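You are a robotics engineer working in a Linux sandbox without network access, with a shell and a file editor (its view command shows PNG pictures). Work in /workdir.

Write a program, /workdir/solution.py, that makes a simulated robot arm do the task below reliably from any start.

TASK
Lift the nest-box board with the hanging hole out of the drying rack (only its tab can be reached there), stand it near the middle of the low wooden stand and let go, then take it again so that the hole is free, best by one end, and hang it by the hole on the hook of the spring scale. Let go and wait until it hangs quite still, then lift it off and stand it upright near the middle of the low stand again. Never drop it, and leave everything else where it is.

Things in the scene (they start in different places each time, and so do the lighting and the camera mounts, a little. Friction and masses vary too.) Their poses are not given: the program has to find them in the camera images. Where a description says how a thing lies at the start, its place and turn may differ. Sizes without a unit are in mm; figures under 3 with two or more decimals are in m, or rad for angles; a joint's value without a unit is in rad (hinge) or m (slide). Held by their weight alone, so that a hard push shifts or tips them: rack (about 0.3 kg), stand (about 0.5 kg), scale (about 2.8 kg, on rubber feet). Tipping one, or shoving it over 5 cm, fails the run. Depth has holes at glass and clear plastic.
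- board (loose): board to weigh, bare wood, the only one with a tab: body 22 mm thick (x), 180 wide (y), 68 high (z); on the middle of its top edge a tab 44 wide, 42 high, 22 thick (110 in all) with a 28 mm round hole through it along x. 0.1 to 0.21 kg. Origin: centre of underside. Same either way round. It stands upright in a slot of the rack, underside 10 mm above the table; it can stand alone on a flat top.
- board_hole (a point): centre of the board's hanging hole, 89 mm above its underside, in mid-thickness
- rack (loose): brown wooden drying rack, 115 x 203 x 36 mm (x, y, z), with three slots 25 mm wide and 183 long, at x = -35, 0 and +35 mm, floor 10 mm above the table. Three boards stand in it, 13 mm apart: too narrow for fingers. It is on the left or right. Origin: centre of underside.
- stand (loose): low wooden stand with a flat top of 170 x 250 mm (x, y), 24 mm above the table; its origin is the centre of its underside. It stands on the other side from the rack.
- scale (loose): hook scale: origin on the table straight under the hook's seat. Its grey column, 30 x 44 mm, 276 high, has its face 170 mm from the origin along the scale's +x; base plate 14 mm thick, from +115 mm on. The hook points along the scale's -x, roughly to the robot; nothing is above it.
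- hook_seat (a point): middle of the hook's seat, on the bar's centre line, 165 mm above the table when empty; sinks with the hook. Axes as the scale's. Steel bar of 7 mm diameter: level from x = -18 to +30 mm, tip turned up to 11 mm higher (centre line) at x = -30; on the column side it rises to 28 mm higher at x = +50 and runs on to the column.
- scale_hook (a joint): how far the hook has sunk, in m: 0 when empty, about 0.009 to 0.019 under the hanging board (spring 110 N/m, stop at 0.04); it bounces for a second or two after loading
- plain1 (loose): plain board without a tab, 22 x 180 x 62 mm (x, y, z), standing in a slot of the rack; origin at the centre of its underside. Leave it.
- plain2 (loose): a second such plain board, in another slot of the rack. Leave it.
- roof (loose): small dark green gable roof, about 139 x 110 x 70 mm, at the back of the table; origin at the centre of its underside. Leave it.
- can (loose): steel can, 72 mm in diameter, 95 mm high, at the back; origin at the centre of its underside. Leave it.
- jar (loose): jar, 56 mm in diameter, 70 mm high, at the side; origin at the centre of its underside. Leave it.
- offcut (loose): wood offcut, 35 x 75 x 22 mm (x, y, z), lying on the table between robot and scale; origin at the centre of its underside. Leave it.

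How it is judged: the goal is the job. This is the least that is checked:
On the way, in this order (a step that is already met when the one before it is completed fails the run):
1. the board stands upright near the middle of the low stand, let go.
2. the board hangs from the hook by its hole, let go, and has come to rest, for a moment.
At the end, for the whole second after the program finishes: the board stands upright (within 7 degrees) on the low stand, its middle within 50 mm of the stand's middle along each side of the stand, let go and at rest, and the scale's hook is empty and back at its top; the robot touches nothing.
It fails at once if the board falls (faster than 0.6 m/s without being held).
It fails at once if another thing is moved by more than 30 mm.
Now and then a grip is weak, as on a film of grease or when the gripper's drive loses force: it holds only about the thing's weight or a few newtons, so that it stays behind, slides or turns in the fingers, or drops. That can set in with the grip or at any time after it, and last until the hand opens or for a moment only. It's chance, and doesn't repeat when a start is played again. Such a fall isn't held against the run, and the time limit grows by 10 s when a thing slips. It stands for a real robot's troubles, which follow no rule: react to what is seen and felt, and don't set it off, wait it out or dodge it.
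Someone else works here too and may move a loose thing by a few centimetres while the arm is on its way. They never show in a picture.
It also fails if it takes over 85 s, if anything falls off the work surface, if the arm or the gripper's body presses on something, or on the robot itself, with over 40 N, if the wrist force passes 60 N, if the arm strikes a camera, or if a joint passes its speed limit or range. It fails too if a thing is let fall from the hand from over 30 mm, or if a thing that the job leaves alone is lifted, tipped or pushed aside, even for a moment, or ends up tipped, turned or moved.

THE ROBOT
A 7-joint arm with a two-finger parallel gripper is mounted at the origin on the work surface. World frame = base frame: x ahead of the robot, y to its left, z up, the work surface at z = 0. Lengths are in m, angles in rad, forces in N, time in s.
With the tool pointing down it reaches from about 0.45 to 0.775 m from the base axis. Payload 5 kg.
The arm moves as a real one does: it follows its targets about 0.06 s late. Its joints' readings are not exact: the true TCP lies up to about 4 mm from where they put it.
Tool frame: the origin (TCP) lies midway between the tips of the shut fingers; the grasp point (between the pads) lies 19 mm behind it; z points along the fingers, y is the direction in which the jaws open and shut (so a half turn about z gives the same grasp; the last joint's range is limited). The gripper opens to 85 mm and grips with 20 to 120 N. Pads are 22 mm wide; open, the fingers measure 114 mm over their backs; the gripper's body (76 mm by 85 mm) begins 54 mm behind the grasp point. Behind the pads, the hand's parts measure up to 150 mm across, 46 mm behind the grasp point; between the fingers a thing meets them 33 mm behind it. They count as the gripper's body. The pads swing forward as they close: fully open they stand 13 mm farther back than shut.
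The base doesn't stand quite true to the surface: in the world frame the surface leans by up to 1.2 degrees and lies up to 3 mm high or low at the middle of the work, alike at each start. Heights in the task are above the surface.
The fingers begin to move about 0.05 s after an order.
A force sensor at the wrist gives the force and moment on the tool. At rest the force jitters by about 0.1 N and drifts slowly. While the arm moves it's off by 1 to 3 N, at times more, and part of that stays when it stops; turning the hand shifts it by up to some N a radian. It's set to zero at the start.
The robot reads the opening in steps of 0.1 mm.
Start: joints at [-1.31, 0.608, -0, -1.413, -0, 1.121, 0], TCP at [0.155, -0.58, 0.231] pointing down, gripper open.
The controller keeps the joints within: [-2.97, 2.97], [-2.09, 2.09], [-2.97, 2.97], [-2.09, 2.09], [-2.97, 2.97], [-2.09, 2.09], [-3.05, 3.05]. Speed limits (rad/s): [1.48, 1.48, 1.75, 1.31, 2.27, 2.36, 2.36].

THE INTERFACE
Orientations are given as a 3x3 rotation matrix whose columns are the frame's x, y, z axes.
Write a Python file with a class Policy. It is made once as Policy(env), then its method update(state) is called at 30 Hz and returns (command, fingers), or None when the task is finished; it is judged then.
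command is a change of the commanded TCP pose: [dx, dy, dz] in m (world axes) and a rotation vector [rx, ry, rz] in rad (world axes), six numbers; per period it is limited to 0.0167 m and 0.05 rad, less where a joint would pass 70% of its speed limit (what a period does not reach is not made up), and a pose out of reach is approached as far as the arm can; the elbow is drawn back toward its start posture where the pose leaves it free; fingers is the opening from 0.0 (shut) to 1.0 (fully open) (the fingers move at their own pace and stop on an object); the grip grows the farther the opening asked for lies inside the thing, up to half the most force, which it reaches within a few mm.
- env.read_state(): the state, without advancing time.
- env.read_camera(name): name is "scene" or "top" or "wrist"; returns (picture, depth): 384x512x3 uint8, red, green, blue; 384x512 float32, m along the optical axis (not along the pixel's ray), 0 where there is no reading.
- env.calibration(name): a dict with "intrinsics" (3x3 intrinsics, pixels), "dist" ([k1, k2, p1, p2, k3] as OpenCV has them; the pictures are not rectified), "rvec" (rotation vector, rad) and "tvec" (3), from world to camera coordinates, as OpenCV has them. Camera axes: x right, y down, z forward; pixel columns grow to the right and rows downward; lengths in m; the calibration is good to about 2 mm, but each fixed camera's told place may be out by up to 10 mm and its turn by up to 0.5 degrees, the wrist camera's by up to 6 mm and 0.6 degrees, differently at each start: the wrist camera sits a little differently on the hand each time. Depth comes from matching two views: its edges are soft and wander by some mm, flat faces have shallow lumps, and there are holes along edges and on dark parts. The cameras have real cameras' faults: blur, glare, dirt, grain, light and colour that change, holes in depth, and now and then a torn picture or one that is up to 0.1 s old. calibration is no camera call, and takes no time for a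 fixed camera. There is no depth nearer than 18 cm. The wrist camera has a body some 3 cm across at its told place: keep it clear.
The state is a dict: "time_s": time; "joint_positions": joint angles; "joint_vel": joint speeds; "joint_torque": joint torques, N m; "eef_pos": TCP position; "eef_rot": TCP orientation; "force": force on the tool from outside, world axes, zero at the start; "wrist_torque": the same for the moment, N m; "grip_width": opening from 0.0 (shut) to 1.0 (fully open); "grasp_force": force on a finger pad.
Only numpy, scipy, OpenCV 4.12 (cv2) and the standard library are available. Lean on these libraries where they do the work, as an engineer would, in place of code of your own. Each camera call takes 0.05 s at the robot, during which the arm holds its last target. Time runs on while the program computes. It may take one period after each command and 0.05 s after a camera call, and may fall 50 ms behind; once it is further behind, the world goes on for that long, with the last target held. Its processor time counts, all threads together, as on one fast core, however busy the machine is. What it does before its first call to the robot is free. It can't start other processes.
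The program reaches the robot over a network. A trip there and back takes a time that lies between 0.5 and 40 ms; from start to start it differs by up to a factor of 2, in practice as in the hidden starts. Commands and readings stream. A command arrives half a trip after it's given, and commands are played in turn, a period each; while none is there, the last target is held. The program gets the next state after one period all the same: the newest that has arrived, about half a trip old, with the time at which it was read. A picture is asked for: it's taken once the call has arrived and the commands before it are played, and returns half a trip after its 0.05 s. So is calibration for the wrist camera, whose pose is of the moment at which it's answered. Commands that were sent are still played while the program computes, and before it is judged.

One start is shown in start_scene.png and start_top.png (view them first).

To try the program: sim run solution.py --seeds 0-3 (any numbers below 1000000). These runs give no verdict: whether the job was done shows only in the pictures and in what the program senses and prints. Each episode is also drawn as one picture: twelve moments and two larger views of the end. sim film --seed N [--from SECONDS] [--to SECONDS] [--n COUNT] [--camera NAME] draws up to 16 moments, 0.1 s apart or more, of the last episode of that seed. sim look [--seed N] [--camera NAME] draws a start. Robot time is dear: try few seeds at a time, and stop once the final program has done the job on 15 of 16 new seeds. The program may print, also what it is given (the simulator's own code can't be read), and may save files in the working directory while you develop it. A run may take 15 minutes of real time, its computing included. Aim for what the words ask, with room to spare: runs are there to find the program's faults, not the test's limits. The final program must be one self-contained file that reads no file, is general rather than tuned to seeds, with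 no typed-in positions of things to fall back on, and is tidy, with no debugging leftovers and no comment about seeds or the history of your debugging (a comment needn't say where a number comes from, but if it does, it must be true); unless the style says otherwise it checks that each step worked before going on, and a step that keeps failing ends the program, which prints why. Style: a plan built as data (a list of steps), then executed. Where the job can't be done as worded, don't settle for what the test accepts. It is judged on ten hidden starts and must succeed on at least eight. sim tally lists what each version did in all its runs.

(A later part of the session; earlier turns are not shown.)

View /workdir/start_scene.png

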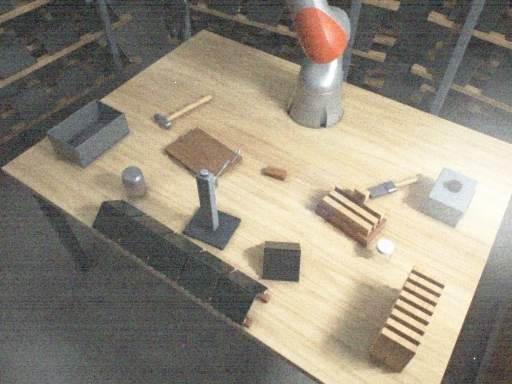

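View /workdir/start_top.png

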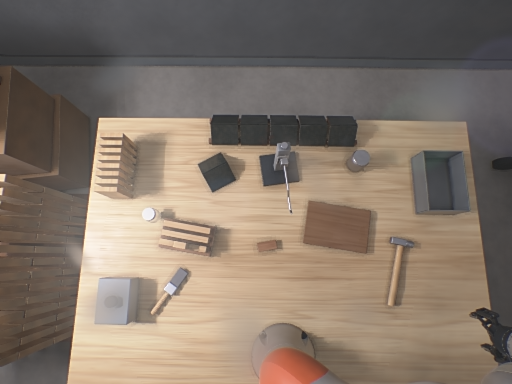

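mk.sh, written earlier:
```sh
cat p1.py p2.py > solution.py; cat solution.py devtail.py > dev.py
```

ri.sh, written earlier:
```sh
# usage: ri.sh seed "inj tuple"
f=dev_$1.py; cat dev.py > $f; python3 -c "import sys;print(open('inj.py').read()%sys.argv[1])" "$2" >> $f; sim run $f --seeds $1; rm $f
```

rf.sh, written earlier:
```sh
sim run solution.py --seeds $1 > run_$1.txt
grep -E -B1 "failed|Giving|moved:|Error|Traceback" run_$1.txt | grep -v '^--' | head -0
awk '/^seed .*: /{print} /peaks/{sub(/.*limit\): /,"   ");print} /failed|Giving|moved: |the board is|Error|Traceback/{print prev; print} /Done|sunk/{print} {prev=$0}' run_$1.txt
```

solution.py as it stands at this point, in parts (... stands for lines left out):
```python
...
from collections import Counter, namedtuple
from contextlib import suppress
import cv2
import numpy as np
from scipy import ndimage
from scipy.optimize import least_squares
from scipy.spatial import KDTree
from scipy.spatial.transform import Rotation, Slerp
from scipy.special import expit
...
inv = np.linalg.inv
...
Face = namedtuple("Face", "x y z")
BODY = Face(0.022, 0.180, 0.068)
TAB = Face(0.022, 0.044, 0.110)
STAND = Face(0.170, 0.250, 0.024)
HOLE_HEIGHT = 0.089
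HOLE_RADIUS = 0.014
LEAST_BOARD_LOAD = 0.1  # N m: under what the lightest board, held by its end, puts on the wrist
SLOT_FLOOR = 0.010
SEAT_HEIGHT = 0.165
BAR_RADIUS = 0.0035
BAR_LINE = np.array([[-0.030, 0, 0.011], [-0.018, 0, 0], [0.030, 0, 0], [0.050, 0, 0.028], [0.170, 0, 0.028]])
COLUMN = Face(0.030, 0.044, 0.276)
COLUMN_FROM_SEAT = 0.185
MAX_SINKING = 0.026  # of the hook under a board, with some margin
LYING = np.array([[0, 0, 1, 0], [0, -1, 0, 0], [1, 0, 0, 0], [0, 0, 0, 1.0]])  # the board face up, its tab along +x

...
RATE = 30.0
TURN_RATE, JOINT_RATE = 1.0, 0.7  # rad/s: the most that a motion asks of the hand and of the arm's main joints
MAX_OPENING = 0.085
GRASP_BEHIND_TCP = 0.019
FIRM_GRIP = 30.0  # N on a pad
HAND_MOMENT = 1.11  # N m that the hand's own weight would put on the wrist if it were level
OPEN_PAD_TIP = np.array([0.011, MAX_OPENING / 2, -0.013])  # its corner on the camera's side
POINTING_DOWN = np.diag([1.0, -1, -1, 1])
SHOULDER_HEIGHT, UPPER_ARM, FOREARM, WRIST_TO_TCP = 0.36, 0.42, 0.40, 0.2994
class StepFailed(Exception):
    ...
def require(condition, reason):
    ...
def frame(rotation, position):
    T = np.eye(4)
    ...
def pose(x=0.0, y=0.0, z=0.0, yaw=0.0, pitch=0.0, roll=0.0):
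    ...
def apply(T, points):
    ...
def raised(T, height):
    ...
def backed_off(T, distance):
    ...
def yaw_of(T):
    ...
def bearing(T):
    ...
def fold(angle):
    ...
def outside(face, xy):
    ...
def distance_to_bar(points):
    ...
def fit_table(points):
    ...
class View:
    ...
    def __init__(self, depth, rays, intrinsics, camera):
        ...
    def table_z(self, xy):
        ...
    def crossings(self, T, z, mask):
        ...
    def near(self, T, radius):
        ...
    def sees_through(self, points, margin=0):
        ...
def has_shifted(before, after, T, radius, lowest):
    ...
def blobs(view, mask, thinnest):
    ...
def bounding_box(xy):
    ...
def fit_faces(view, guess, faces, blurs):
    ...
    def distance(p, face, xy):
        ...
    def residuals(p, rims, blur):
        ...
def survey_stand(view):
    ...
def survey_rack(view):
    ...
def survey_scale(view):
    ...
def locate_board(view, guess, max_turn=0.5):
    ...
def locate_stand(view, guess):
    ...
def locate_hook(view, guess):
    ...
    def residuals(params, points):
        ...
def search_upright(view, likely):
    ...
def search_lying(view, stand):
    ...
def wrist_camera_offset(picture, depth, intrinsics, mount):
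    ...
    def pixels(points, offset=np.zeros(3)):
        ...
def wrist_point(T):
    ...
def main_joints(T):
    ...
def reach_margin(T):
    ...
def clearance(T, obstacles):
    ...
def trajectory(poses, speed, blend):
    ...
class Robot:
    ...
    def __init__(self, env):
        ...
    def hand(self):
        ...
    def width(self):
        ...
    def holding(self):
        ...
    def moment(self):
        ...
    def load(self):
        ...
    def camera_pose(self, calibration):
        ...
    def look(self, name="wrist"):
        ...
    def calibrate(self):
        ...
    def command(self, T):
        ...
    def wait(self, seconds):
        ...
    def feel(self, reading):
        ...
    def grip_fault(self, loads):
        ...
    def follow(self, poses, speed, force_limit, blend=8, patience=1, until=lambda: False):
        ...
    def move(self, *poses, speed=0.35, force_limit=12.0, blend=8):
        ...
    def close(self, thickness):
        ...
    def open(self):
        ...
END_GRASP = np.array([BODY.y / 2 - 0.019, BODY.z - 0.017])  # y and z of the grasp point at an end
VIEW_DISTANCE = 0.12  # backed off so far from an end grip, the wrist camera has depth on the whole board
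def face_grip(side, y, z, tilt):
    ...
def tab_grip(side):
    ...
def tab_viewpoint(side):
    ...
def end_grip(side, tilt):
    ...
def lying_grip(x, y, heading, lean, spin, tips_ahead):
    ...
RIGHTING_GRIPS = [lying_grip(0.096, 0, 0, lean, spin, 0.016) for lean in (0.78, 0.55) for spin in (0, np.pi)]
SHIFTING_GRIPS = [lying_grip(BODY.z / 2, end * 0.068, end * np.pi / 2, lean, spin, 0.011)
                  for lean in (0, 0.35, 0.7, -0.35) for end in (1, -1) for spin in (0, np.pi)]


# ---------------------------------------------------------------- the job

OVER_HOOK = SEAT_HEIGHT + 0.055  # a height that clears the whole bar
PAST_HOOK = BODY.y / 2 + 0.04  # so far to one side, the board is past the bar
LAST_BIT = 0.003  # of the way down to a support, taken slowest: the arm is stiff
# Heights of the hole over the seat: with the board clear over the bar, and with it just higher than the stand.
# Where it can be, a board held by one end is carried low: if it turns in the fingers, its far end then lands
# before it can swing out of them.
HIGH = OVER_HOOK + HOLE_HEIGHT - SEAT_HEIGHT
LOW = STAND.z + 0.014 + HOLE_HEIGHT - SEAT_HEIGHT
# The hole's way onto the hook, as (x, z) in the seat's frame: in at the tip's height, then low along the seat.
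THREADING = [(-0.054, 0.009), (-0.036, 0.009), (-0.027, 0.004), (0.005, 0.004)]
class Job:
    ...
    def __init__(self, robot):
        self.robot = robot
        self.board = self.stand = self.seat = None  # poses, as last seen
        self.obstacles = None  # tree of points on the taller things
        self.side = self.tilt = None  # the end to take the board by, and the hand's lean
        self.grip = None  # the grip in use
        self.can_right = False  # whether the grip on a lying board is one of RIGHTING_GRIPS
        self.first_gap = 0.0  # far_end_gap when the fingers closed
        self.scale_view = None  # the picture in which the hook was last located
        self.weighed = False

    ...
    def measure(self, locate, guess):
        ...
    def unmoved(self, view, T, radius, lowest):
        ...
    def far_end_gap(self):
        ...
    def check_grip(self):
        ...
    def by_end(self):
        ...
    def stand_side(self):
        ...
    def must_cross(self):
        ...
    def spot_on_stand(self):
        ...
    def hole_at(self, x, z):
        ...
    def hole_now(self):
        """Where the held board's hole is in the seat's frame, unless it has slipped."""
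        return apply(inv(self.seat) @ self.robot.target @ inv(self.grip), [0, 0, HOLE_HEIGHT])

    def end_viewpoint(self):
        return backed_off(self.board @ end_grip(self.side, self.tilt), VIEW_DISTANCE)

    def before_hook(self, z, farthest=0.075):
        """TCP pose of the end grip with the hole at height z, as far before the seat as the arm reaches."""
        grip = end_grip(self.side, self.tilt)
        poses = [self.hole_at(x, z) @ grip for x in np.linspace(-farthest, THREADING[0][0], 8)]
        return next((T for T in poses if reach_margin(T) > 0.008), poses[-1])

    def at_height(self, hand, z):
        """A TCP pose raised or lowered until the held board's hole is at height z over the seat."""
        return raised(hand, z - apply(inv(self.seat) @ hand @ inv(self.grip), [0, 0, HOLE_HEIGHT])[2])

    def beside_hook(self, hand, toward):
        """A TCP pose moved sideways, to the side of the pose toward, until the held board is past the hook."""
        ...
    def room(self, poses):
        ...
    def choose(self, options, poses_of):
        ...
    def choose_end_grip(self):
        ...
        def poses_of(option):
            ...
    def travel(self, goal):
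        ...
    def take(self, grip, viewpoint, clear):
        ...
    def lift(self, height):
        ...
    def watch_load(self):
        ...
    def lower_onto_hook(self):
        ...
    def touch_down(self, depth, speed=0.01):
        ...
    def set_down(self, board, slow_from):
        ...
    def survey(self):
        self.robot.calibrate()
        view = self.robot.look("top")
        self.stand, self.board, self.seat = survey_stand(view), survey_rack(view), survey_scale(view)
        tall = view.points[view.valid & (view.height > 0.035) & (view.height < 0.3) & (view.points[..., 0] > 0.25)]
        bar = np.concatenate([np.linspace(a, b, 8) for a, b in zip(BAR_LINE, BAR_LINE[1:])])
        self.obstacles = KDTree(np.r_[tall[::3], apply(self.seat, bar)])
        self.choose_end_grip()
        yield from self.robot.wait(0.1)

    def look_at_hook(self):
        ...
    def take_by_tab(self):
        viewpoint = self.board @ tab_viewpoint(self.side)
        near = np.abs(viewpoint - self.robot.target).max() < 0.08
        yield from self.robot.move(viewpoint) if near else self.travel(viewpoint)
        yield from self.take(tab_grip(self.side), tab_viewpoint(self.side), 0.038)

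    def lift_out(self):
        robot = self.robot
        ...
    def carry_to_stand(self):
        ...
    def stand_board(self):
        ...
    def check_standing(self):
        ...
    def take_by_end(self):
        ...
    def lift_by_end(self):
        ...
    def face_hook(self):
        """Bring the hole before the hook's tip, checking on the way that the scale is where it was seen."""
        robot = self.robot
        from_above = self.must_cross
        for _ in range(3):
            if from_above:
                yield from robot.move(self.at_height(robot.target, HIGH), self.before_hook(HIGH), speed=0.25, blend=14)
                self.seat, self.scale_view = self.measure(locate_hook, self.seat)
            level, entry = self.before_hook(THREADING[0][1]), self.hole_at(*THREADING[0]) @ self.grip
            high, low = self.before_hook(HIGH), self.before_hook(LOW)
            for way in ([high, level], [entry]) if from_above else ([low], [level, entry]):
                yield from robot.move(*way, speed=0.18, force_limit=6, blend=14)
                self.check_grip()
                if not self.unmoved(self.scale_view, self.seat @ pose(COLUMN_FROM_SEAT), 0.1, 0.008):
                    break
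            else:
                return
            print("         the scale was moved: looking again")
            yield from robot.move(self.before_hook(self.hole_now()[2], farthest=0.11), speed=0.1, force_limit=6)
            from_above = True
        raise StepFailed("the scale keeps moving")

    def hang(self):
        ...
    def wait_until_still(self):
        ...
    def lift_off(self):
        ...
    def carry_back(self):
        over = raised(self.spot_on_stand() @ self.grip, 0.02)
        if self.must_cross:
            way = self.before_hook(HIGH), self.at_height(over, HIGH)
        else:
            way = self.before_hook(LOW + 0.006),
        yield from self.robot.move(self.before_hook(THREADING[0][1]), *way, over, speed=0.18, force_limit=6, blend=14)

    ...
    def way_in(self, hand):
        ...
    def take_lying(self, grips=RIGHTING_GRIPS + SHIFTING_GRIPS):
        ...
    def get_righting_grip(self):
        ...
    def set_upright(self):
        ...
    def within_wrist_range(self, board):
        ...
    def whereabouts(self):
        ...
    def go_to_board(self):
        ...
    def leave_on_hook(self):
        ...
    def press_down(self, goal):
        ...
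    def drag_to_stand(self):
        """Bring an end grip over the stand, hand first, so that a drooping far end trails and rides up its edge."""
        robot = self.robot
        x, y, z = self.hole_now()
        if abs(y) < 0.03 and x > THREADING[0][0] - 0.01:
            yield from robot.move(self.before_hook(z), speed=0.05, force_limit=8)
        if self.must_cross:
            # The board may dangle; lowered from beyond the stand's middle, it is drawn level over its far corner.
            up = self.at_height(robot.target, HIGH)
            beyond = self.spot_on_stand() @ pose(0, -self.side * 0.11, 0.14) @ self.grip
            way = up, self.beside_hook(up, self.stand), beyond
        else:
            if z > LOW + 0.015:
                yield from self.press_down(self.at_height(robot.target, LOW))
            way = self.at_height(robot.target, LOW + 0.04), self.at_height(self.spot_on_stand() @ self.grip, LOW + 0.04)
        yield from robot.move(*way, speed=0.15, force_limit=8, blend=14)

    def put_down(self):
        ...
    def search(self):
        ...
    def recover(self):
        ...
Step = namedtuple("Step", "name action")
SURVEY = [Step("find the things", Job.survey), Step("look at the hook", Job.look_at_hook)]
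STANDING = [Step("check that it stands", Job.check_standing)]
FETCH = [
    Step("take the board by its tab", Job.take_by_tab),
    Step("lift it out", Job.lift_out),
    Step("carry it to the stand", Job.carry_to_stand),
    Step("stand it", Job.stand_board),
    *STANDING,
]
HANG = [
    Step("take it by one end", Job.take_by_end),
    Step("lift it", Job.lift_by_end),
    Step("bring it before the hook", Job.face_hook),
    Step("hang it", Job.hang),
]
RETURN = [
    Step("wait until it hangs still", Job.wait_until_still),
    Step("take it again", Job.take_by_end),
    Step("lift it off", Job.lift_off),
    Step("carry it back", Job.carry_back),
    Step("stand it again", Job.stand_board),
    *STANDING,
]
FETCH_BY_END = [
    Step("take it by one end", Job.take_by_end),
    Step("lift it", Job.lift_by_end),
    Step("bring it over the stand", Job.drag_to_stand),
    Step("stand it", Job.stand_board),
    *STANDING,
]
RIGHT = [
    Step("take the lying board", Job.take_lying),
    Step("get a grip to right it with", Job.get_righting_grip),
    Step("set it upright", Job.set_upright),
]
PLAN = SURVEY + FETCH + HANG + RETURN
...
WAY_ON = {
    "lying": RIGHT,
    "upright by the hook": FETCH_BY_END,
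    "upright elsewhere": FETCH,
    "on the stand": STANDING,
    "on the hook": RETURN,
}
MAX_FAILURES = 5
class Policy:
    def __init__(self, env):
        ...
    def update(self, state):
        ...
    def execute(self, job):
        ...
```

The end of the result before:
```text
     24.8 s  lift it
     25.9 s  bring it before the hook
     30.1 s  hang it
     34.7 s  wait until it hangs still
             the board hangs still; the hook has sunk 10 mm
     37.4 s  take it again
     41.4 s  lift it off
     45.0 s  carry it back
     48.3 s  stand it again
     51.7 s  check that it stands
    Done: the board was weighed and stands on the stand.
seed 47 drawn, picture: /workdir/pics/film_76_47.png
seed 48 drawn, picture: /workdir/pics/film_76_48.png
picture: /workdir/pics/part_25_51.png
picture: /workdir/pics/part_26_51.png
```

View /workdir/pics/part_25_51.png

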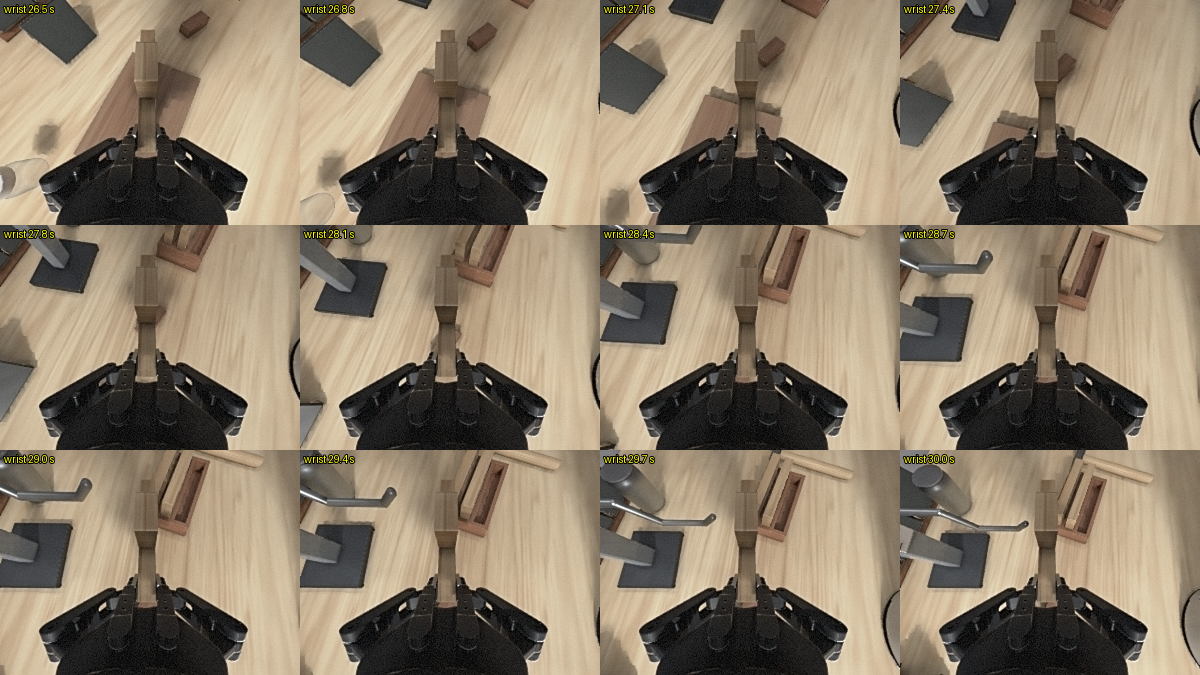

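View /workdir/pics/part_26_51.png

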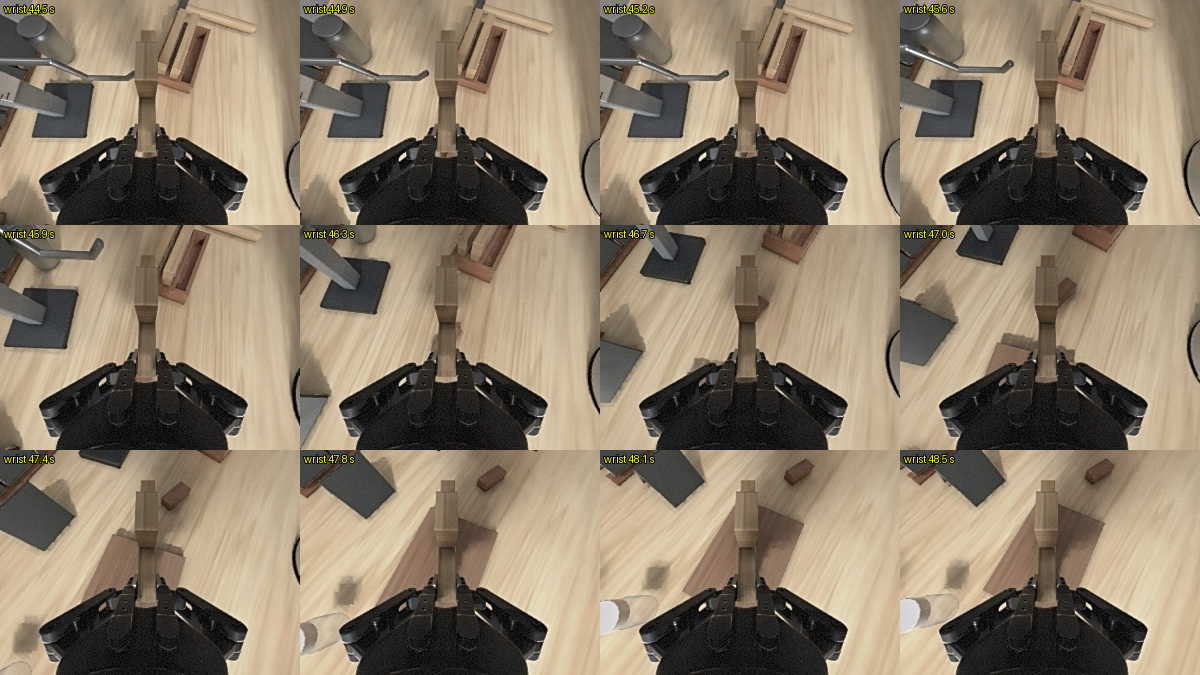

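```bash
cd /workdir && python3 - <<'E'
s=open('p2.py').read(); p=open('p1.py').read()
def rep(a,b):
    global s
    assert s.count(a)==1,a
    s=s.replace(a,b)
p=p.replace("SLOT_FLOOR = 0.010\n","SLOT_FLOOR = 0.010\nRACK_AREA = Face(0.185, 0.203, 0.072)  # about the board in it: where the rack may be, whichever slot that is\n",1)
rep("""        self.obstacles = None  # tree""","""        self.rack = None  # the board's pose in the rack
        self.obstacles = None  # tree""")
rep('''    def before_hook(self, z, farthest=0.075):
        """TCP pose of the end grip with the hole at height z, as far before the seat as the arm reaches."""
        grip = end_grip(self.side, self.tilt)
        poses = [self.hole_at(x, z) @ grip for x in np.linspace(-farthest, THREADING[0][0], 8)]
        return next((T for T in poses if reach_margin(T) > 0.008), poses[-1])
''','''    def before_hook(self, z, farthest=0.075, aside=0.0):
        """TCP pose of the end grip with the hole at height z, as far before the seat as the arm reaches."""
        grip = pose(y=self.side * aside) @ end_grip(self.side, self.tilt)
        poses = [self.hole_at(x, z) @ grip for x in np.linspace(-farthest, THREADING[0][0], 8)]
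        return next((T for T in poses if reach_margin(T) > 0.008), poses[-1])

    def short_of_rack(self, z):
        """Like before_hook, but drawn back toward the stand until the board can go lower than the rack's boards."""
        length = np.linspace([0, -BODY.y / 2, 0], [0, BODY.y / 2, 0], 10)
        for aside in np.arange(0, 0.15, 0.01):
            hand = self.before_hook(z, aside=aside)
            board = hand @ inv(end_grip(self.side, self.tilt))
            if outside(RACK_AREA, apply(inv(self.rack) @ board, length)[:, :2]).min() > RACK_MARGIN:
                break
        return hand
''')
rep("""LAST_BIT = 0.003""","""RACK_MARGIN = 0.045  # kept between the rack and the middle plane of a board that is carried low
LAST_BIT = 0.003""")
rep("""survey_rack(view), survey_scale(view)
""","""survey_rack(view), survey_scale(view)
        self.rack = self.board
""")
rep("""tab_viewpoint(self.side), 0.038)
""","""tab_viewpoint(self.side), 0.038)
        if outside(RACK_AREA, (inv(self.rack) @ self.board)[None, :2, 3])[0] < 0:
            self.rack = self.board
""")
rep("""            high, low = self.before_hook(HIGH), self.before_hook(LOW)
            for way in ([high, level], [entry]) if from_above else ([low], [level, entry]):
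""","""            if from_above:
                ways = [self.before_hook(HIGH), level], [entry]
            else:
                ways = [self.short_of_rack(LOW)], [self.short_of_rack(THREADING[0][1]), level, entry]
            for way in ways:
""")
rep("""            way = self.before_hook(LOW + 0.006),
""","""            way = self.short_of_rack(THREADING[0][1]), self.short_of_rack(LOW + 0.006)
""")
rep("""            if z > LOW + 0.015:
                yield from self.press_down""","""            if z > LOW + 0.015:
                if self.side * (inv(self.seat) @ (self.short_of_rack(z) - robot.target))[1, 3] > 0.005:
                    yield from robot.move(self.short_of_rack(z), speed=0.15, force_limit=8)
                yield from self.press_down""")
open('p2.py','w').write(s); open('p1.py','w').write(p)
E
sh mk.sh; sed -n '/^def outside/,/^def /p' p1.py
cat solution.py > sv.py; cat >> sv.py <<'E'

def report(j):
    j.robot.calibrate(); v=j.robot.look('top')
    j.grip=g=end_grip(j.side,j.tilt)
    L=np.linspace([0,-.09,0],[0,.09,0],19)
    gap=lambda B: outside(RACK_AREA,apply(inv(j.rack)@B,L)[:,:2]).min()-.011
    pts=j.obstacles.data
    def real(B):
        l=apply(inv(B),pts);l=l[(l[:,2]>-.008)&(l[:,2]<BODY.z)]
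        return outside(BODY,l[:,:2]).min()
    lo=j.short_of_rack(LOW);lv=j.short_of_rack(.009)
    path=trajectory([raised(j.spot_on_stand()@g,.014),lo,lv,j.before_hook(.009)],.18,14)
    print('R cross',int(j.must_cross),'tilt',j.tilt,'aside %.0f'%(1e3*j.side*(inv(j.seat)@lo@inv(g))[1,3]),'x %.0f'%(1e3*(inv(j.seat)@lv@inv(g))[0,3]),
      'oldgap %.0f/%.0f'%(1e3*gap(j.before_hook(LOW)@inv(g)),1e3*real(j.before_hook(LOW)@inv(g))),
      'hang %.0f/%.0f'%(1e3*gap(j.hole_at(.005,-.03)),1e3*real(j.hole_at(.005,-.03))),
      'path board %.0f hand %.0f reach %.0f'%(1e3*min(real(T@inv(g)) for T in path),1e3*min(clearance(T,j.obstacles) for T in path),1e3*min(map(reach_margin,path))))
    yield from j.robot.wait(.04)
PLAN=[SURVEY[0],Step('r',report)]
E
sim run sv.py --seeds 20-67 | grep -E "^seed [0-9]+: |R cross|Error|failed" | sed 's/: ran.*//' | paste - - 
```

```text
def outside(face, xy):
    """Signed distance of points from a face's outline, negative within it."""
    return np.max(np.abs(xy) - [face.x / 2, face.y / 2], axis=-1)


def distance_to_bar(points):
seed 20	    R cross 0 tilt 0.52 aside 0 x -75 oldgap 214/83 hang 216/3 path board 21 hand 42 reach 33
seed 21	    R cross 0 tilt 0.52 aside 0 x -75 oldgap 235/118 hang 268/38 path board 74 hand 42 reach 44
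seed 22	    R cross 0 tilt 0.52 aside 60 x -75 oldgap -21/-1 hang -24/-11 path board 33 hand 42 reach 40
seed 23	    R cross 0 tilt 0.52 aside 0 x -75 oldgap 204/121 hang 151/112 path board 46 hand 42 reach 25
seed 24	    R cross 0 tilt 0.78 aside 0 x -57 oldgap 48/44 hang 60/-8 path board 2 hand 44 reach 10
seed 25	    R cross 0 tilt 0.52 aside 0 x -75 oldgap 136/118 hang 101/96 path board 101 hand 42 reach 36
seed 26	    R cross 0 tilt 0.52 aside 0 x -75 oldgap 41/62 hang 46/58 path board 4 hand 42 reach 40
seed 27	    R cross 0 tilt 0.52 aside 0 x -75 oldgap 37/38 hang 1/-9 path board 10 hand 42 reach 41
seed 28	    R cross 0 tilt 0.52 aside -0 x -75 oldgap 108/56 hang 74/-9 path board -4 hand 42 reach 50
seed 29	    R cross 0 tilt 0.52 aside 0 x -75 oldgap 115/64 hang 98/3 path board 3 hand 42 reach 36
seed 30	    R cross 0 tilt 0.52 aside -0 x -75 oldgap 69/89 hang 76/-3 path board 57 hand 42 reach 46
seed 31	    R cross 0 tilt 0.52 aside -0 x -75 oldgap 110/97 hang 111/17 path board 36 hand 42 reach 51
seed 32	    R cross 0 tilt 0.52 aside 20 x -75 oldgap 24/40 hang 52/17 path board 55 hand 42 reach 40
seed 33	    R cross 0 tilt 0.52 aside -0 x -75 oldgap 186/75 hang 194/-10 path board 19 hand 42 reach 41
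seed 34	    R cross 0 tilt 0.52 aside 0 x -75 oldgap 137/93 hang 107/14 path board 68 hand 42 reach 28
seed 35	    R cross 0 tilt 0.52 aside 0 x -75 oldgap 287/46 hang 226/-10 path board 1 hand 42 reach 19
seed 36	    R cross 1 tilt 0.35 aside 0 x -75 oldgap 47/43 hang 62/-3 path board -10 hand -67 reach 36
seed 37	    R cross 0 tilt 0.52 aside 0 x -75 oldgap 187/114 hang 142/44 path board 62 hand 42 reach 29
seed 38	    R cross 0 tilt 0.52 aside 0 x -75 oldgap 123/64 hang 117/-9 path board -10 hand 42 reach 31
seed 39	    R cross 0 tilt 0.52 aside 0 x -75 oldgap 58/70 hang 37/-2 path board 31 hand 42 reach 46
seed 40	    R cross 0 tilt 0.52 aside -0 x -75 oldgap 112/60 hang 42/-11 path board -10 hand 42 reach 51
seed 41	    R cross 1 tilt 0.52 aside 140 x -75 oldgap -14/2 hang 16/-1 path board -11 hand -66 reach 27
seed 42	    R cross 0 tilt 0.52 aside 10 x -75 oldgap 24/55 hang 29/25 path board 56 hand 42 reach 53
seed 43	    R cross 0 tilt 0.52 aside 0 x -75 oldgap 67/72 hang 81/40 path board 82 hand 42 reach 42
seed 44	    R cross 0 tilt 0.52 aside 60 x -75 oldgap -16/9 hang 9/7 path board 49 hand 42 reach 41
seed 45	    R cross 0 tilt 0.52 aside -0 x -75 oldgap 179/42 hang 201/-10 path board -9 hand 42 reach 42
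seed 46	    R cross 0 tilt 0.52 aside 0 x -75 oldgap 163/160 hang 187/98 path board 97 hand 42 reach 47
seed 47	    R cross 0 tilt 0.52 aside -0 x -75 oldgap 86/49 hang 74/-11 path board -11 hand 27 reach 40
seed 48	    R cross 0 tilt 0.52 aside -0 x -75 oldgap 136/39 hang 131/-9 path board -6 hand 42 reach 37
seed 49	    R cross 0 tilt 0.78 aside -0 x -66 oldgap 97/40 hang 112/116 path board -10 hand 47 reach 10
seed 50	    R cross 0 tilt 0.52 aside -0 x -75 oldgap 129/42 hang 140/16 path board 11 hand 42 reach 36
seed 51	    R cross 0 tilt 0.52 aside 80 x -75 oldgap -32/-10 hang 34/3 path board 48 hand 42 reach 10
seed 52	    R cross 0 tilt 0.52 aside -0 x -75 oldgap 127/36 hang 87/-9 path board 3 hand 42 reach 31
seed 53	    R cross 0 tilt 0.52 aside 0 x -75 oldgap 106/48 hang 98/10 path board 8 hand 42 reach 23
seed 54	    R cross 1 tilt 0.35 aside 140 x -75 oldgap 2/41 hang 21/3 path board -11 hand -51 reach 26
seed 55	    R cross 0 tilt 0.52 aside 70 x -75 oldgap -32/4 hang -45/-11 path board 47 hand 42 reach 37
seed 56	    R cross 0 tilt 0.52 aside -0 x -75 oldgap 118/129 hang 136/49 path board 46 hand 42 reach 38
seed 57	    R cross 0 tilt 0.52 aside -0 x -75 oldgap 108/49 hang 89/9 path board -6 hand 42 reach 40
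seed 58	    R cross 1 tilt 0.52 aside 140 x -75 oldgap -44/-10 hang 12/14 path board -11 hand -65 reach 20
seed 59	    R cross 0 tilt 0.52 aside 0 x -75 oldgap 129/51 hang 136/-10 path board 3 hand 42 reach 15
seed 60	    R cross 0 tilt 0.52 aside -0 x -75 oldgap 131/76 hang 140/19 path board 5 hand 42 reach 46
seed 61	    R cross 0 tilt 0.35 aside 50 x -54 oldgap 16/24 hang 58/2 path board 6 hand 28 reach -7
seed 62	    R cross 0 tilt 0.52 aside 80 x -66 oldgap -19/18 hang 32/33 path board 49 hand 37 reach 8
seed 63	    R cross 0 tilt 0.52 aside 0 x -75 oldgap 160/56 hang 147/2 path board -10 hand 42 reach 12
seed 64	    R cross 0 tilt 0.52 aside 20 x -75 oldgap 21/53 hang 37/54 path board 13 hand 42 reach 18
seed 65	    R cross 0 tilt 0.52 aside 0 x -75 oldgap 172/47 hang 92/-10 path board -4 hand 42 reach 39
seed 66	    R cross 1 tilt 0.35 aside 140 x -75 oldgap -31/-9 hang 12/7 path board -11 hand -59 reach 20
seed 67	    R cross 0 tilt 0.52 aside -0 x -75 oldgap 88/89 hang 74/25 path board 78 hand 42 reach 30
```

```bash
cd /workdir && python3 - <<'E'
s=open('p2.py').read()
a=s.index('    def before_hook('); b=s.index('    def at_height(')
s=s[:a]+'''    def before_hook(self, z, farthest=0.075):
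        """TCP pose of the end grip with the hole at height z, as far before the seat as the arm reaches."""
        grip = end_grip(self.side, self.tilt)
        poses = [self.hole_at(x, z) @ grip for x in np.linspace(-farthest, THREADING[0][0], 8)]
        return next((T for T in poses if reach_margin(T) > 0.008), poses[-1])

    def short_of_rack(self, z):
        """before_hook, drawn back toward the stand until the board is clear of the rack, and turned if reach demands."""
        grip = end_grip(self.side, self.tilt)
        before = self.before_hook(z) @ inv(grip)
        length = np.linspace([0, -BODY.y / 2, 0], [0, BODY.y / 2, 0], 10)
        for aside in np.arange(0, 0.15, 0.01):
            boards = [before @ pose(y=self.side * aside, yaw=-self.side * turn) for turn in np.arange(0, 0.4, 0.05)]
            board = next((T for T in boards if reach_margin(T @ grip) > 0.008), boards[0])
            if outside(RACK_AREA, apply(inv(self.rack) @ board, length)[:, :2]).min() > RACK_MARGIN:
                break
        return board @ grip

'''+s[b:]
s=s.replace('"""before_hook, drawn back toward the stand until the board is clear of the rack, and turned if reach demands."""','"""before_hook, drawn back toward the stand until the board is clear of the rack; turned if reach demands."""')
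open('p2.py','w').write(s)
E
sh mk.sh; awk 'length>120' solution.py; for s in 51 55 61 22; do cp solution.py try_$s.py; echo "# $s" >> try_$s.py; sim run try_$s.py --seeds $s | grep -v -E "^ +[0-9.]+ s  (find|look at|lift it out|carry it to|check|lift it$|take|stand)"; sim tally | grep try_$s; rm try_$s.py; done
```

```text
seed 51: ran (54.11 s, 1.38 s of it while the program computed)
  peaks (forces smoothed over 0.04 s; joint_speed as a share of its limit): {'wrist_N': 10.82, 'joint_speed': 0.69}
  printed:
     25.9 s  bring it before the hook
     30.1 s  hang it
     34.8 s  wait until it hangs still
             the board hangs still; the hook has sunk 10 mm
     41.6 s  lift it off
     45.3 s  carry it back
    Done: the board was weighed and stands on the stand.
seed 51 drawn, picture: /workdir/pics/film_125_51.png
1 run
version 30, try_51.py: 1 runs, on seeds 51; peak wrist force 11 N, highest fall 0 mm, largest shift of a thing to be left alone 0 mm
seed 55: ran (52.49 s, 1.24 s of it while the program computed)
  peaks (forces smoothed over 0.04 s; joint_speed as a share of its limit): {'wrist_N': 8.27, 'joint_speed': 0.63}; upsets: ['stand was moved 21 mm at 12.9 s']
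  printed:
     25.4 s  bring it before the hook
     29.6 s  hang it
     34.0 s  wait until it hangs still
             the board hangs still; the hook has sunk 9 mm
     40.3 s  lift it off
     43.8 s  carry it back
    Done: the board was weighed and stands on the stand.
seed 55 drawn, picture: /workdir/pics/film_126_55.png
1 run
version 31, try_55.py: 1 runs, on seeds 55; peak wrist force 8 N, highest fall 0 mm, largest shift of a thing to be left alone 0 mm
seed 61: ran (79.1 s, 1.86 s of it while the program computed)
  peaks (forces smoothed over 0.04 s; joint_speed as a share of its limit): {'wrist_N': 17.72, 'joint_speed': 0.58}; upsets: ['stand was moved 24 mm at 12.4 s']
  printed:
     24.9 s  bring it before the hook
             failed: the board slipped in the fingers
     27.5 s  put the board down and find it
             the board is on the stand
             failed: the board slipped in the fingers
     42.3 s  put the board down and find it
             the board is on the stand
     52.2 s  bring it before the hook
     56.1 s  hang it
     60.7 s  wait until it hangs still
             the board hangs still; the hook has sunk 15 mm
     67.0 s  lift it off
     70.7 s  carry it back
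    Done: the board was weighed and stands on the stand.
seed 61 drawn, picture: /workdir/pics/film_127_61.png
1 run
version 32, try_61.py: 1 runs, on seeds 61; peak wrist force 18 N, highest fall 0 mm, largest shift of a thing to be left alone 0 mm
seed 22: ran (52.63 s, 1.13 s of it while the program computed)
  peaks (forces smoothed over 0.04 s; joint_speed as a share of its limit): {'wrist_N': 10.13, 'joint_speed': 0.69}
  printed:
     25.8 s  bring it before the hook
     29.6 s  hang it
     34.2 s  wait until it hangs still
             the board hangs still; the hook has sunk 10 mm
     40.5 s  lift it off
     44.2 s  carry it back
    Done: the board was weighed and stands on the stand.
seed 22 drawn, picture: /workdir/pics/film_128_22.png
1 run
version 33, try_22.py: 1 runs, on seeds 22; peak wrist force 10 N, highest fall 0 mm, largest shift of a thing to be left alone 0 mm
```

```bash
cd /workdir && sim film --seed 61 --from 23.5 --to 43 --n 16 --camera wrist
```

```text
picture: /workdir/pics/part_27_61.png
```

View /workdir/pics/part_27_61.png

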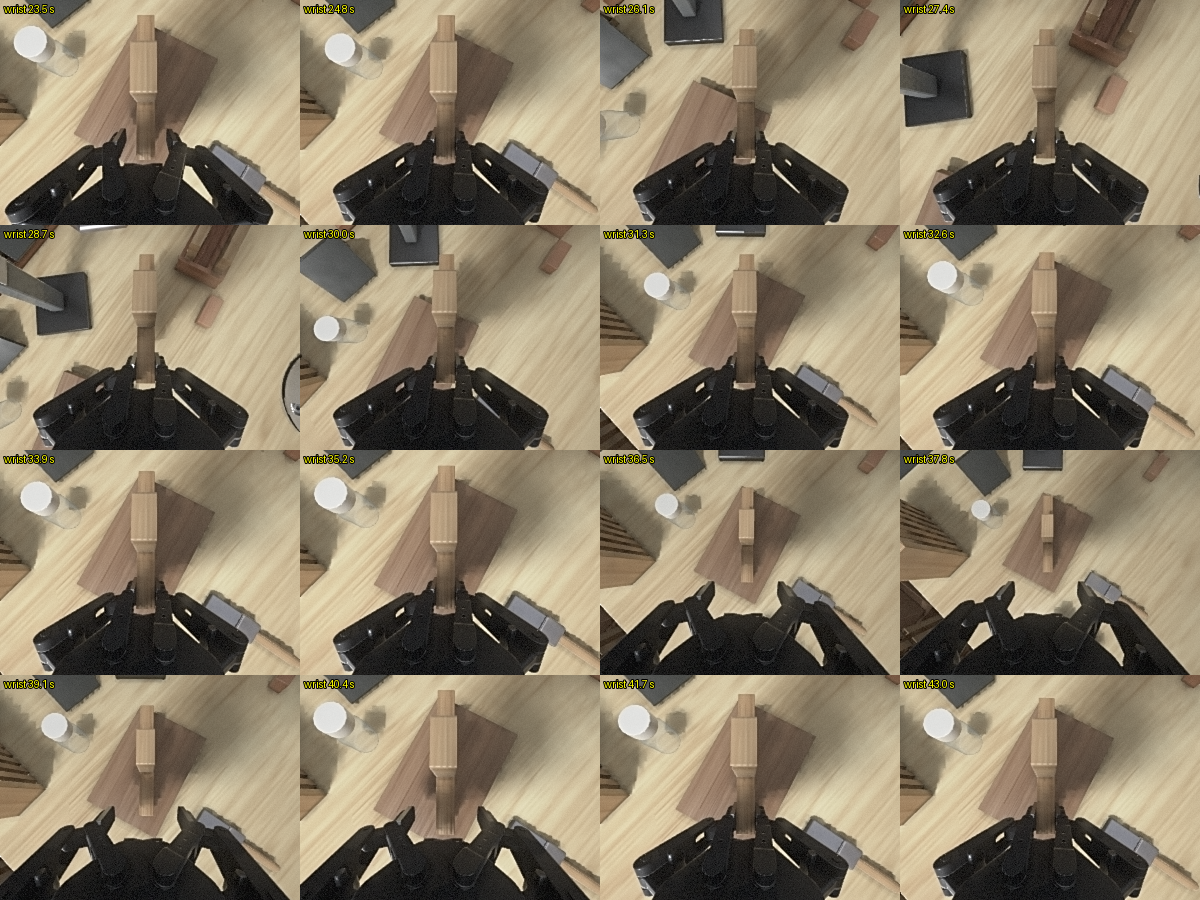

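```bash
cd /workdir && sh ri.sh 51 "('carry it back',0.2,'weak',0.35)" | tail -16; sim tally | tail -2
```

```text
     41.4 s  lift it off
     45.1 s  carry it back
       >>> inject weak 45.3083
             failed: the grip went weak
     45.5 s  put the board down and find it
             the board is on the stand
     60.3 s  check that it stands
          locate_board [418.9 276.2  23.5  33.5] guess [417.4 275.8  23.5  33.5]
          locate_stand [417.3 275.8  -0.5   7.6] guess [417.4 275.8  -0.5   7.6]
    Done: the board was weighed and stands on the stand.
    side 1.0 0.52 off [ 0.3  1.8 -4.1] qmax [1.31, 0.85, 0.46, 2.07, 0.66, 1.13, 2.31]
    gaps [0.0, 0.0, 0.0, 0.0, 0.0, 0.0, 0.0, 0.0, 0.0, 0.0, 0.0, 0.0]
    shift [[0.2, 0.0], [0.1, 0.0], [0.0, 0.0], [0.0, -1], [0.3, 0.2], [0.4, 0.0], [0.1, 0.0], [0.2, -1]]
    data/r2298542_26.pkl
seed 51 drawn, picture: /workdir/pics/film_129_51.png
1 run
version 34, dev_51.py: 1 runs, on seeds 51; peak wrist force 22 N, highest fall 0 mm, largest shift of a thing to be left alone 0 mm
The program as it stands hasn't run.
```

```bash
cd /workdir && sh rf.sh 68-73 | grep -v -E "drawn|sunk"; sim tally | tail -1
```

```text
seed 68: ran (54.54 s, 1.04 s of it while the program computed)
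   {'wrist_N': 13.49, 'joint_speed': 0.69}; upsets: ['stand was moved 26 mm at 13.7 s']
     45.0 s  carry it back
             failed: the grip went weak
     47.3 s  put the board down and find it
             the board is on the stand
    Done: the board was weighed and stands on the stand.
seed 69: ran (83.23 s, 2.23 s of it while the program computed)
   {'wrist_N': 23.95, 'joint_speed': 0.69}; upsets: ['stand was moved 24 mm at 13.4 s']
     25.5 s  lift it
             failed: the grip went weak
     25.9 s  put the board down and find it
             the board is on the stand
     33.9 s  bring it before the hook
             failed: the board turned in the fingers
     35.2 s  put the board down and find it
             the board is on the stand
     47.8 s  lift it
             failed: the grip went weak
     48.2 s  put the board down and find it
             the board is on the stand
    Done: the board was weighed and stands on the stand.
seed 70: ran (63.24 s, 1.39 s of it while the program computed)
   {'wrist_N': 11.92, 'joint_speed': 0.64}; upsets: ['stand was moved 34 mm at 14.6 s']
     42.1 s  lift it off
             failed: the grip went weak
     42.9 s  put the board down and find it
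             the board is on the hook
    Done: the board was weighed and stands on the stand.
seed 71: ran (57.3 s, 1.12 s of it while the program computed)
   {'wrist_N': 7.53, 'joint_speed': 0.63}; upsets: ['stand was moved 26 mm at 13.3 s']
    Done: the board was weighed and stands on the stand.
seed 72: ran (58.68 s, 1.83 s of it while the program computed)
   {'wrist_N': 15.1, 'joint_speed': 0.65}; upsets: ['stand was moved 23 mm at 13.2 s']
     25.1 s  lift it
             failed: the grip went weak
     25.4 s  put the board down and find it
             the board is on the stand
    Done: the board was weighed and stands on the stand.
seed 73: ran (53.86 s, 1.12 s of it while the program computed)
   {'wrist_N': 5.17, 'joint_speed': 0.7}
     29.6 s  hang it
             failed: the board slipped in the fingers
     32.4 s  put the board down and find it
             the board is on the hook
    Done: the board was weighed and stands on the stand.
version 35, solution.py as it stands: 6 runs, on seeds 68-73; peak wrist force 24 N, highest fall 0 mm, largest shift of a thing to be left alone 0 mm
```

```bash
cd /workdir && sh rf.sh 74-78 | grep -v -E "drawn|sunk"; sim tally | tail -1
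```

```text
seed 74: ran (85.97 s, 2.12 s of it while the program computed)
   {'wrist_N': 5.1, 'joint_speed': 0.64}
     25.8 s  lift it
             failed: the grip went weak
     26.2 s  put the board down and find it
             the board is on the stand
     51.4 s  lift it off
             failed: the board slipped in the fingers
     52.9 s  put the board down and find it
             the board is on the hook
     62.4 s  lift it off
             failed: the grip went weak
     63.0 s  put the board down and find it
             the board is on the hook
    Done: the board was weighed and stands on the stand.
seed 75: ran (97.99 s, 2.02 s of it while the program computed)
   {'wrist_N': 20.55, 'joint_speed': 0.68}; upsets: ['stand was moved 33 mm at 19.1 s']
      9.2 s  lift it out
             failed: the grip went weak
      9.6 s  put the board down and find it
             the board is upright elsewhere
     30.9 s  lift it
             failed: the board slipped in the fingers
     32.0 s  put the board down and find it
             the board is on the stand
     42.1 s  bring it before the hook
             failed: the board slipped in the fingers
     46.9 s  put the board down and find it
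             the board is on the stand
    Done: the board was weighed and stands on the stand.
seed 76: ran (52.77 s, 0.93 s of it while the program computed)
   {'wrist_N': 16.07, 'joint_speed': 0.69}; upsets: ['stand was moved 20 mm at 14.5 s']
    Done: the board was weighed and stands on the stand.
seed 77: ran (60.21 s, 1.35 s of it while the program computed)
   {'wrist_N': 11.3, 'joint_speed': 0.69}
     40.8 s  lift it off
             failed: the grip went weak
     41.2 s  put the board down and find it
             the board is on the hook
    Done: the board was weighed and stands on the stand.
seed 78: ran (56.3 s, 1.21 s of it while the program computed)
   {'wrist_N': 12.48, 'joint_speed': 0.69}; upsets: ['stand was moved 18 mm at 12.6 s']
    Done: the board was weighed and stands on the stand.
version 35, solution.py as it stands: 11 runs, on seeds 68-78; peak wrist force 24 N, highest fall 0 mm, largest shift of a thing to be left alone 0 mm
```

```bash
cd /workdir && sed -n '/^seed 75: /,/^seed 76: /p' run_74-78.txt; sim film --seed 75 --from 42 --to 66 --n 16 --camera wrist
```

View /workdir/pics/part_28_75.png

```text
seed 75: ran (97.99 s, 2.02 s of it while the program computed)
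  peaks (forces smoothed over 0.04 s; joint_speed as a share of its limit): {'wrist_N': 20.55, 'joint_speed': 0.68}; upsets: ['stand was moved 33 mm at 19.1 s']
  printed:
      0.0 s  find the things
      0.6 s  look at the hook
      4.3 s  take the board by its tab
      9.2 s  lift it out
             failed: the grip went weak
      9.6 s  put the board down and find it
             the board is upright elsewhere
     11.4 s  take the board by its tab
     15.2 s  lift it out
     17.0 s  carry it to the stand
     19.8 s  stand it
     26.6 s  check that it stands
     26.6 s  take it by one end
     30.9 s  lift it
             failed: the board slipped in the fingers
     32.0 s  put the board down and find it
             the board is on the stand
     36.0 s  check that it stands
     36.6 s  take it by one end
     41.0 s  lift it
     42.1 s  bring it before the hook
             failed: the board slipped in the fingers
     46.9 s  put the board down and find it
             the board is on the stand
     61.2 s  check that it stands
     61.7 s  take it by one end
     66.0 s  lift it
     67.1 s  bring it before the hook
     72.8 s  hang it
     77.5 s  wait until it hangs still
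             the board hangs still; the hook has sunk 15 mm
     79.9 s  take it again
     83.9 s  lift it off
     87.6 s  carry it back
     92.5 s  stand it again
     95.9 s  check that it stands
    Done: the board was weighed and stands on the stand.
seed 76: ran (52.77 s, 0.93 s of it while the program computed)
picture: /workdir/pics/part_28_75.png
```

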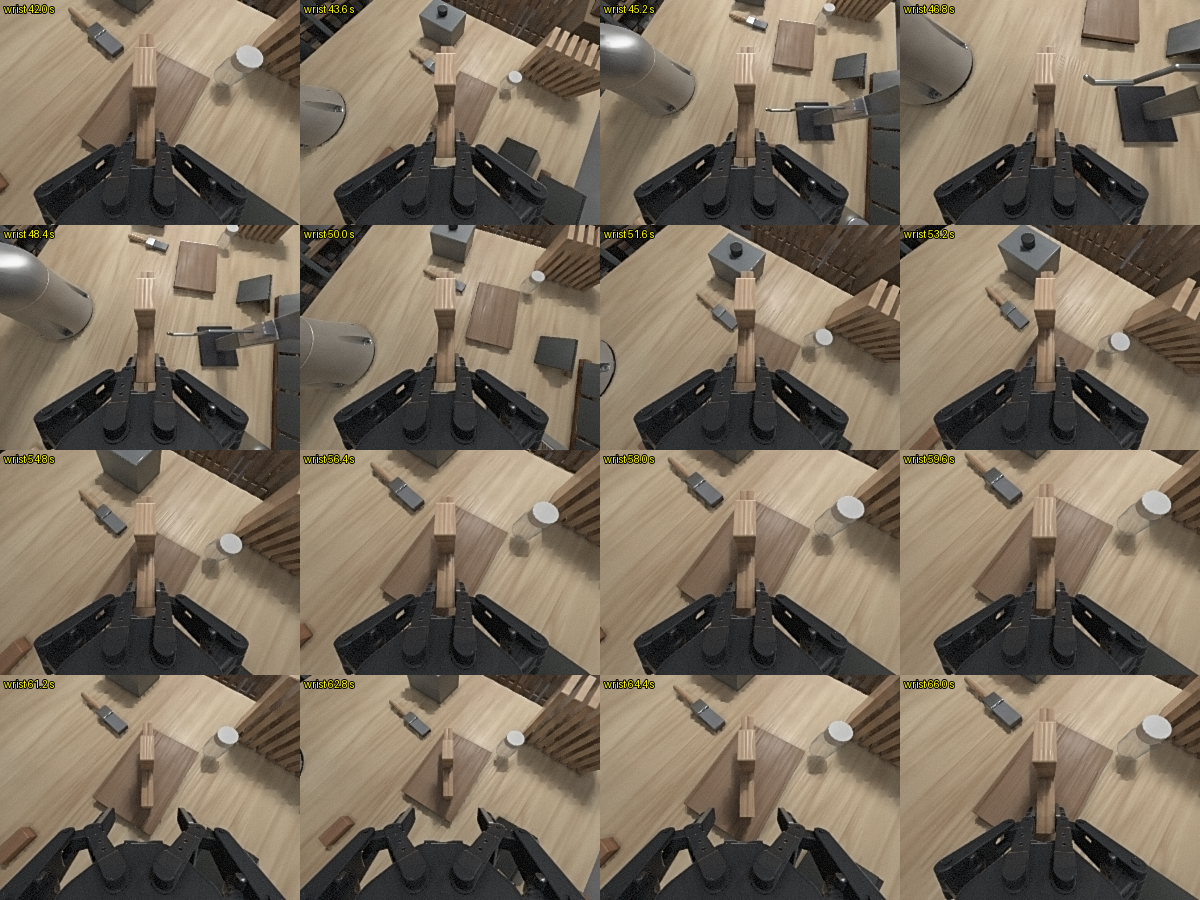

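```bash
cd /workdir && sh rf.sh 79-83 | grep -v -E "drawn|sunk"; sim tally | tail -1
```

```text
seed 79: ran (59.89 s, 1.25 s of it while the program computed)
   {'wrist_N': 13.66, 'joint_speed': 0.69}; upsets: ['stand was moved 28 mm at 19.9 s']
      9.5 s  lift it out
             failed: the grip went weak
      9.9 s  put the board down and find it
             the board is upright elsewhere
    Done: the board was weighed and stands on the stand.
seed 80: ran (66.28 s, 1.71 s of it while the program computed)
   {'wrist_N': 16.94, 'joint_speed': 0.63}; upsets: ['stand was moved 27 mm at 27.8 s']
      9.4 s  lift it out
             failed: the grip went weak
     10.5 s  put the board down and find it
             the board is upright elsewhere
     17.8 s  lift it out
             failed: the grip went weak
     18.2 s  put the board down and find it
             the board is upright elsewhere
    Done: the board was weighed and stands on the stand.
seed 81: ran (71.26 s, 1.34 s of it while the program computed)
   {'wrist_N': 9.29, 'joint_speed': 0.7}
     27.9 s  lift it
             failed: the grip went weak
     28.3 s  put the board down and find it
             the board is on the stand
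     50.7 s  lift it off
             failed: the grip went weak
     51.2 s  put the board down and find it
             the board is on the hook
    Done: the board was weighed and stands on the stand.
seed 82: ran (53.18 s, 1.11 s of it while the program computed)
   {'wrist_N': 12.95, 'joint_speed': 0.69}; upsets: ['stand was moved 34 mm at 13.3 s']
    Done: the board was weighed and stands on the stand.
seed 83: ran (59.67 s, 1.55 s of it while the program computed)
   {'wrist_N': 9.38, 'joint_speed': 0.69}; upsets: ['stand was moved 24 mm at 20.2 s']
      9.9 s  lift it out
             failed: the grip went weak
     10.3 s  put the board down and find it
             the board is upright elsewhere
    Done: the board was weighed and stands on the stand.
version 35, solution.py as it stands: 16 runs, on seeds 68-83; peak wrist force 24 N, highest fall 0 mm, largest shift of a thing to be left alone 0 mm
```

```bash
cd /workdir && python3 - <<'E'
import cv2,numpy as np,glob,os
o=[]
for s in range(68,84):
    f=max(glob.glob(f'pics/film_*_{s}.png'),key=os.path.getmtime)
    c=cv2.resize(cv2.imread(f)[675:,:600],(360,270),interpolation=cv2.INTER_AREA)
    cv2.putText(c,str(s),(300,260),0,.8,(0,255,255),2);o.append(c)
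cv2.imwrite('d.png',np.vstack([np.hstack(o[i:i+4]) for i in range(0,16,4)]))
E
cat run_68-73.txt run_74-78.txt run_79-83.txt > all.txt; grep -c "failed:" all.txt; grep "failed:" all.txt | sort | uniq -c; awk '/^seed .*: ran/{s=$2} /failed:/{f[s]=1} /hangs still;/{h[s]=1} END{print length(f),"with faults",length(h),"hung"}' all.txt; grep -c "stand was moved" all.txt; grep -n -i -E "seed|debug|pickle|open\(['\"f]|TODO" solution.py; cat p1.py p2.py | cmp - solution.py && wc -l solution.py
```

View /workdir/d.png

```text
20
      4              failed: the board slipped in the fingers
      1              failed: the board turned in the fingers
     15              failed: the grip went weak
12 with faults 16 hung
12
1237 solution.py
```

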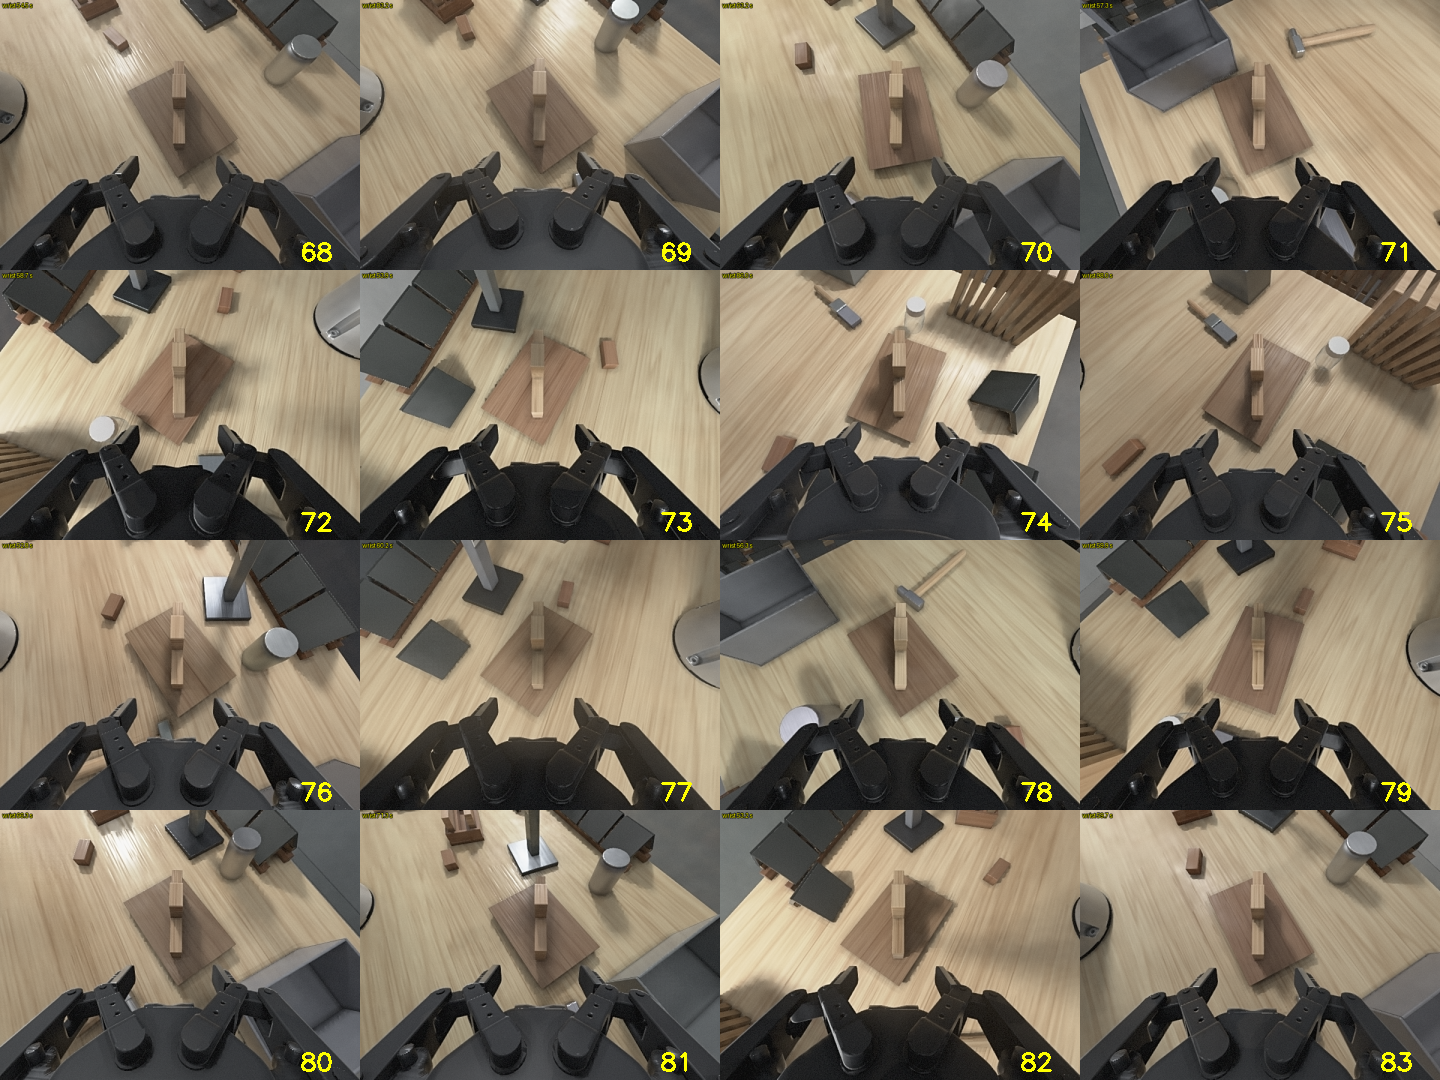

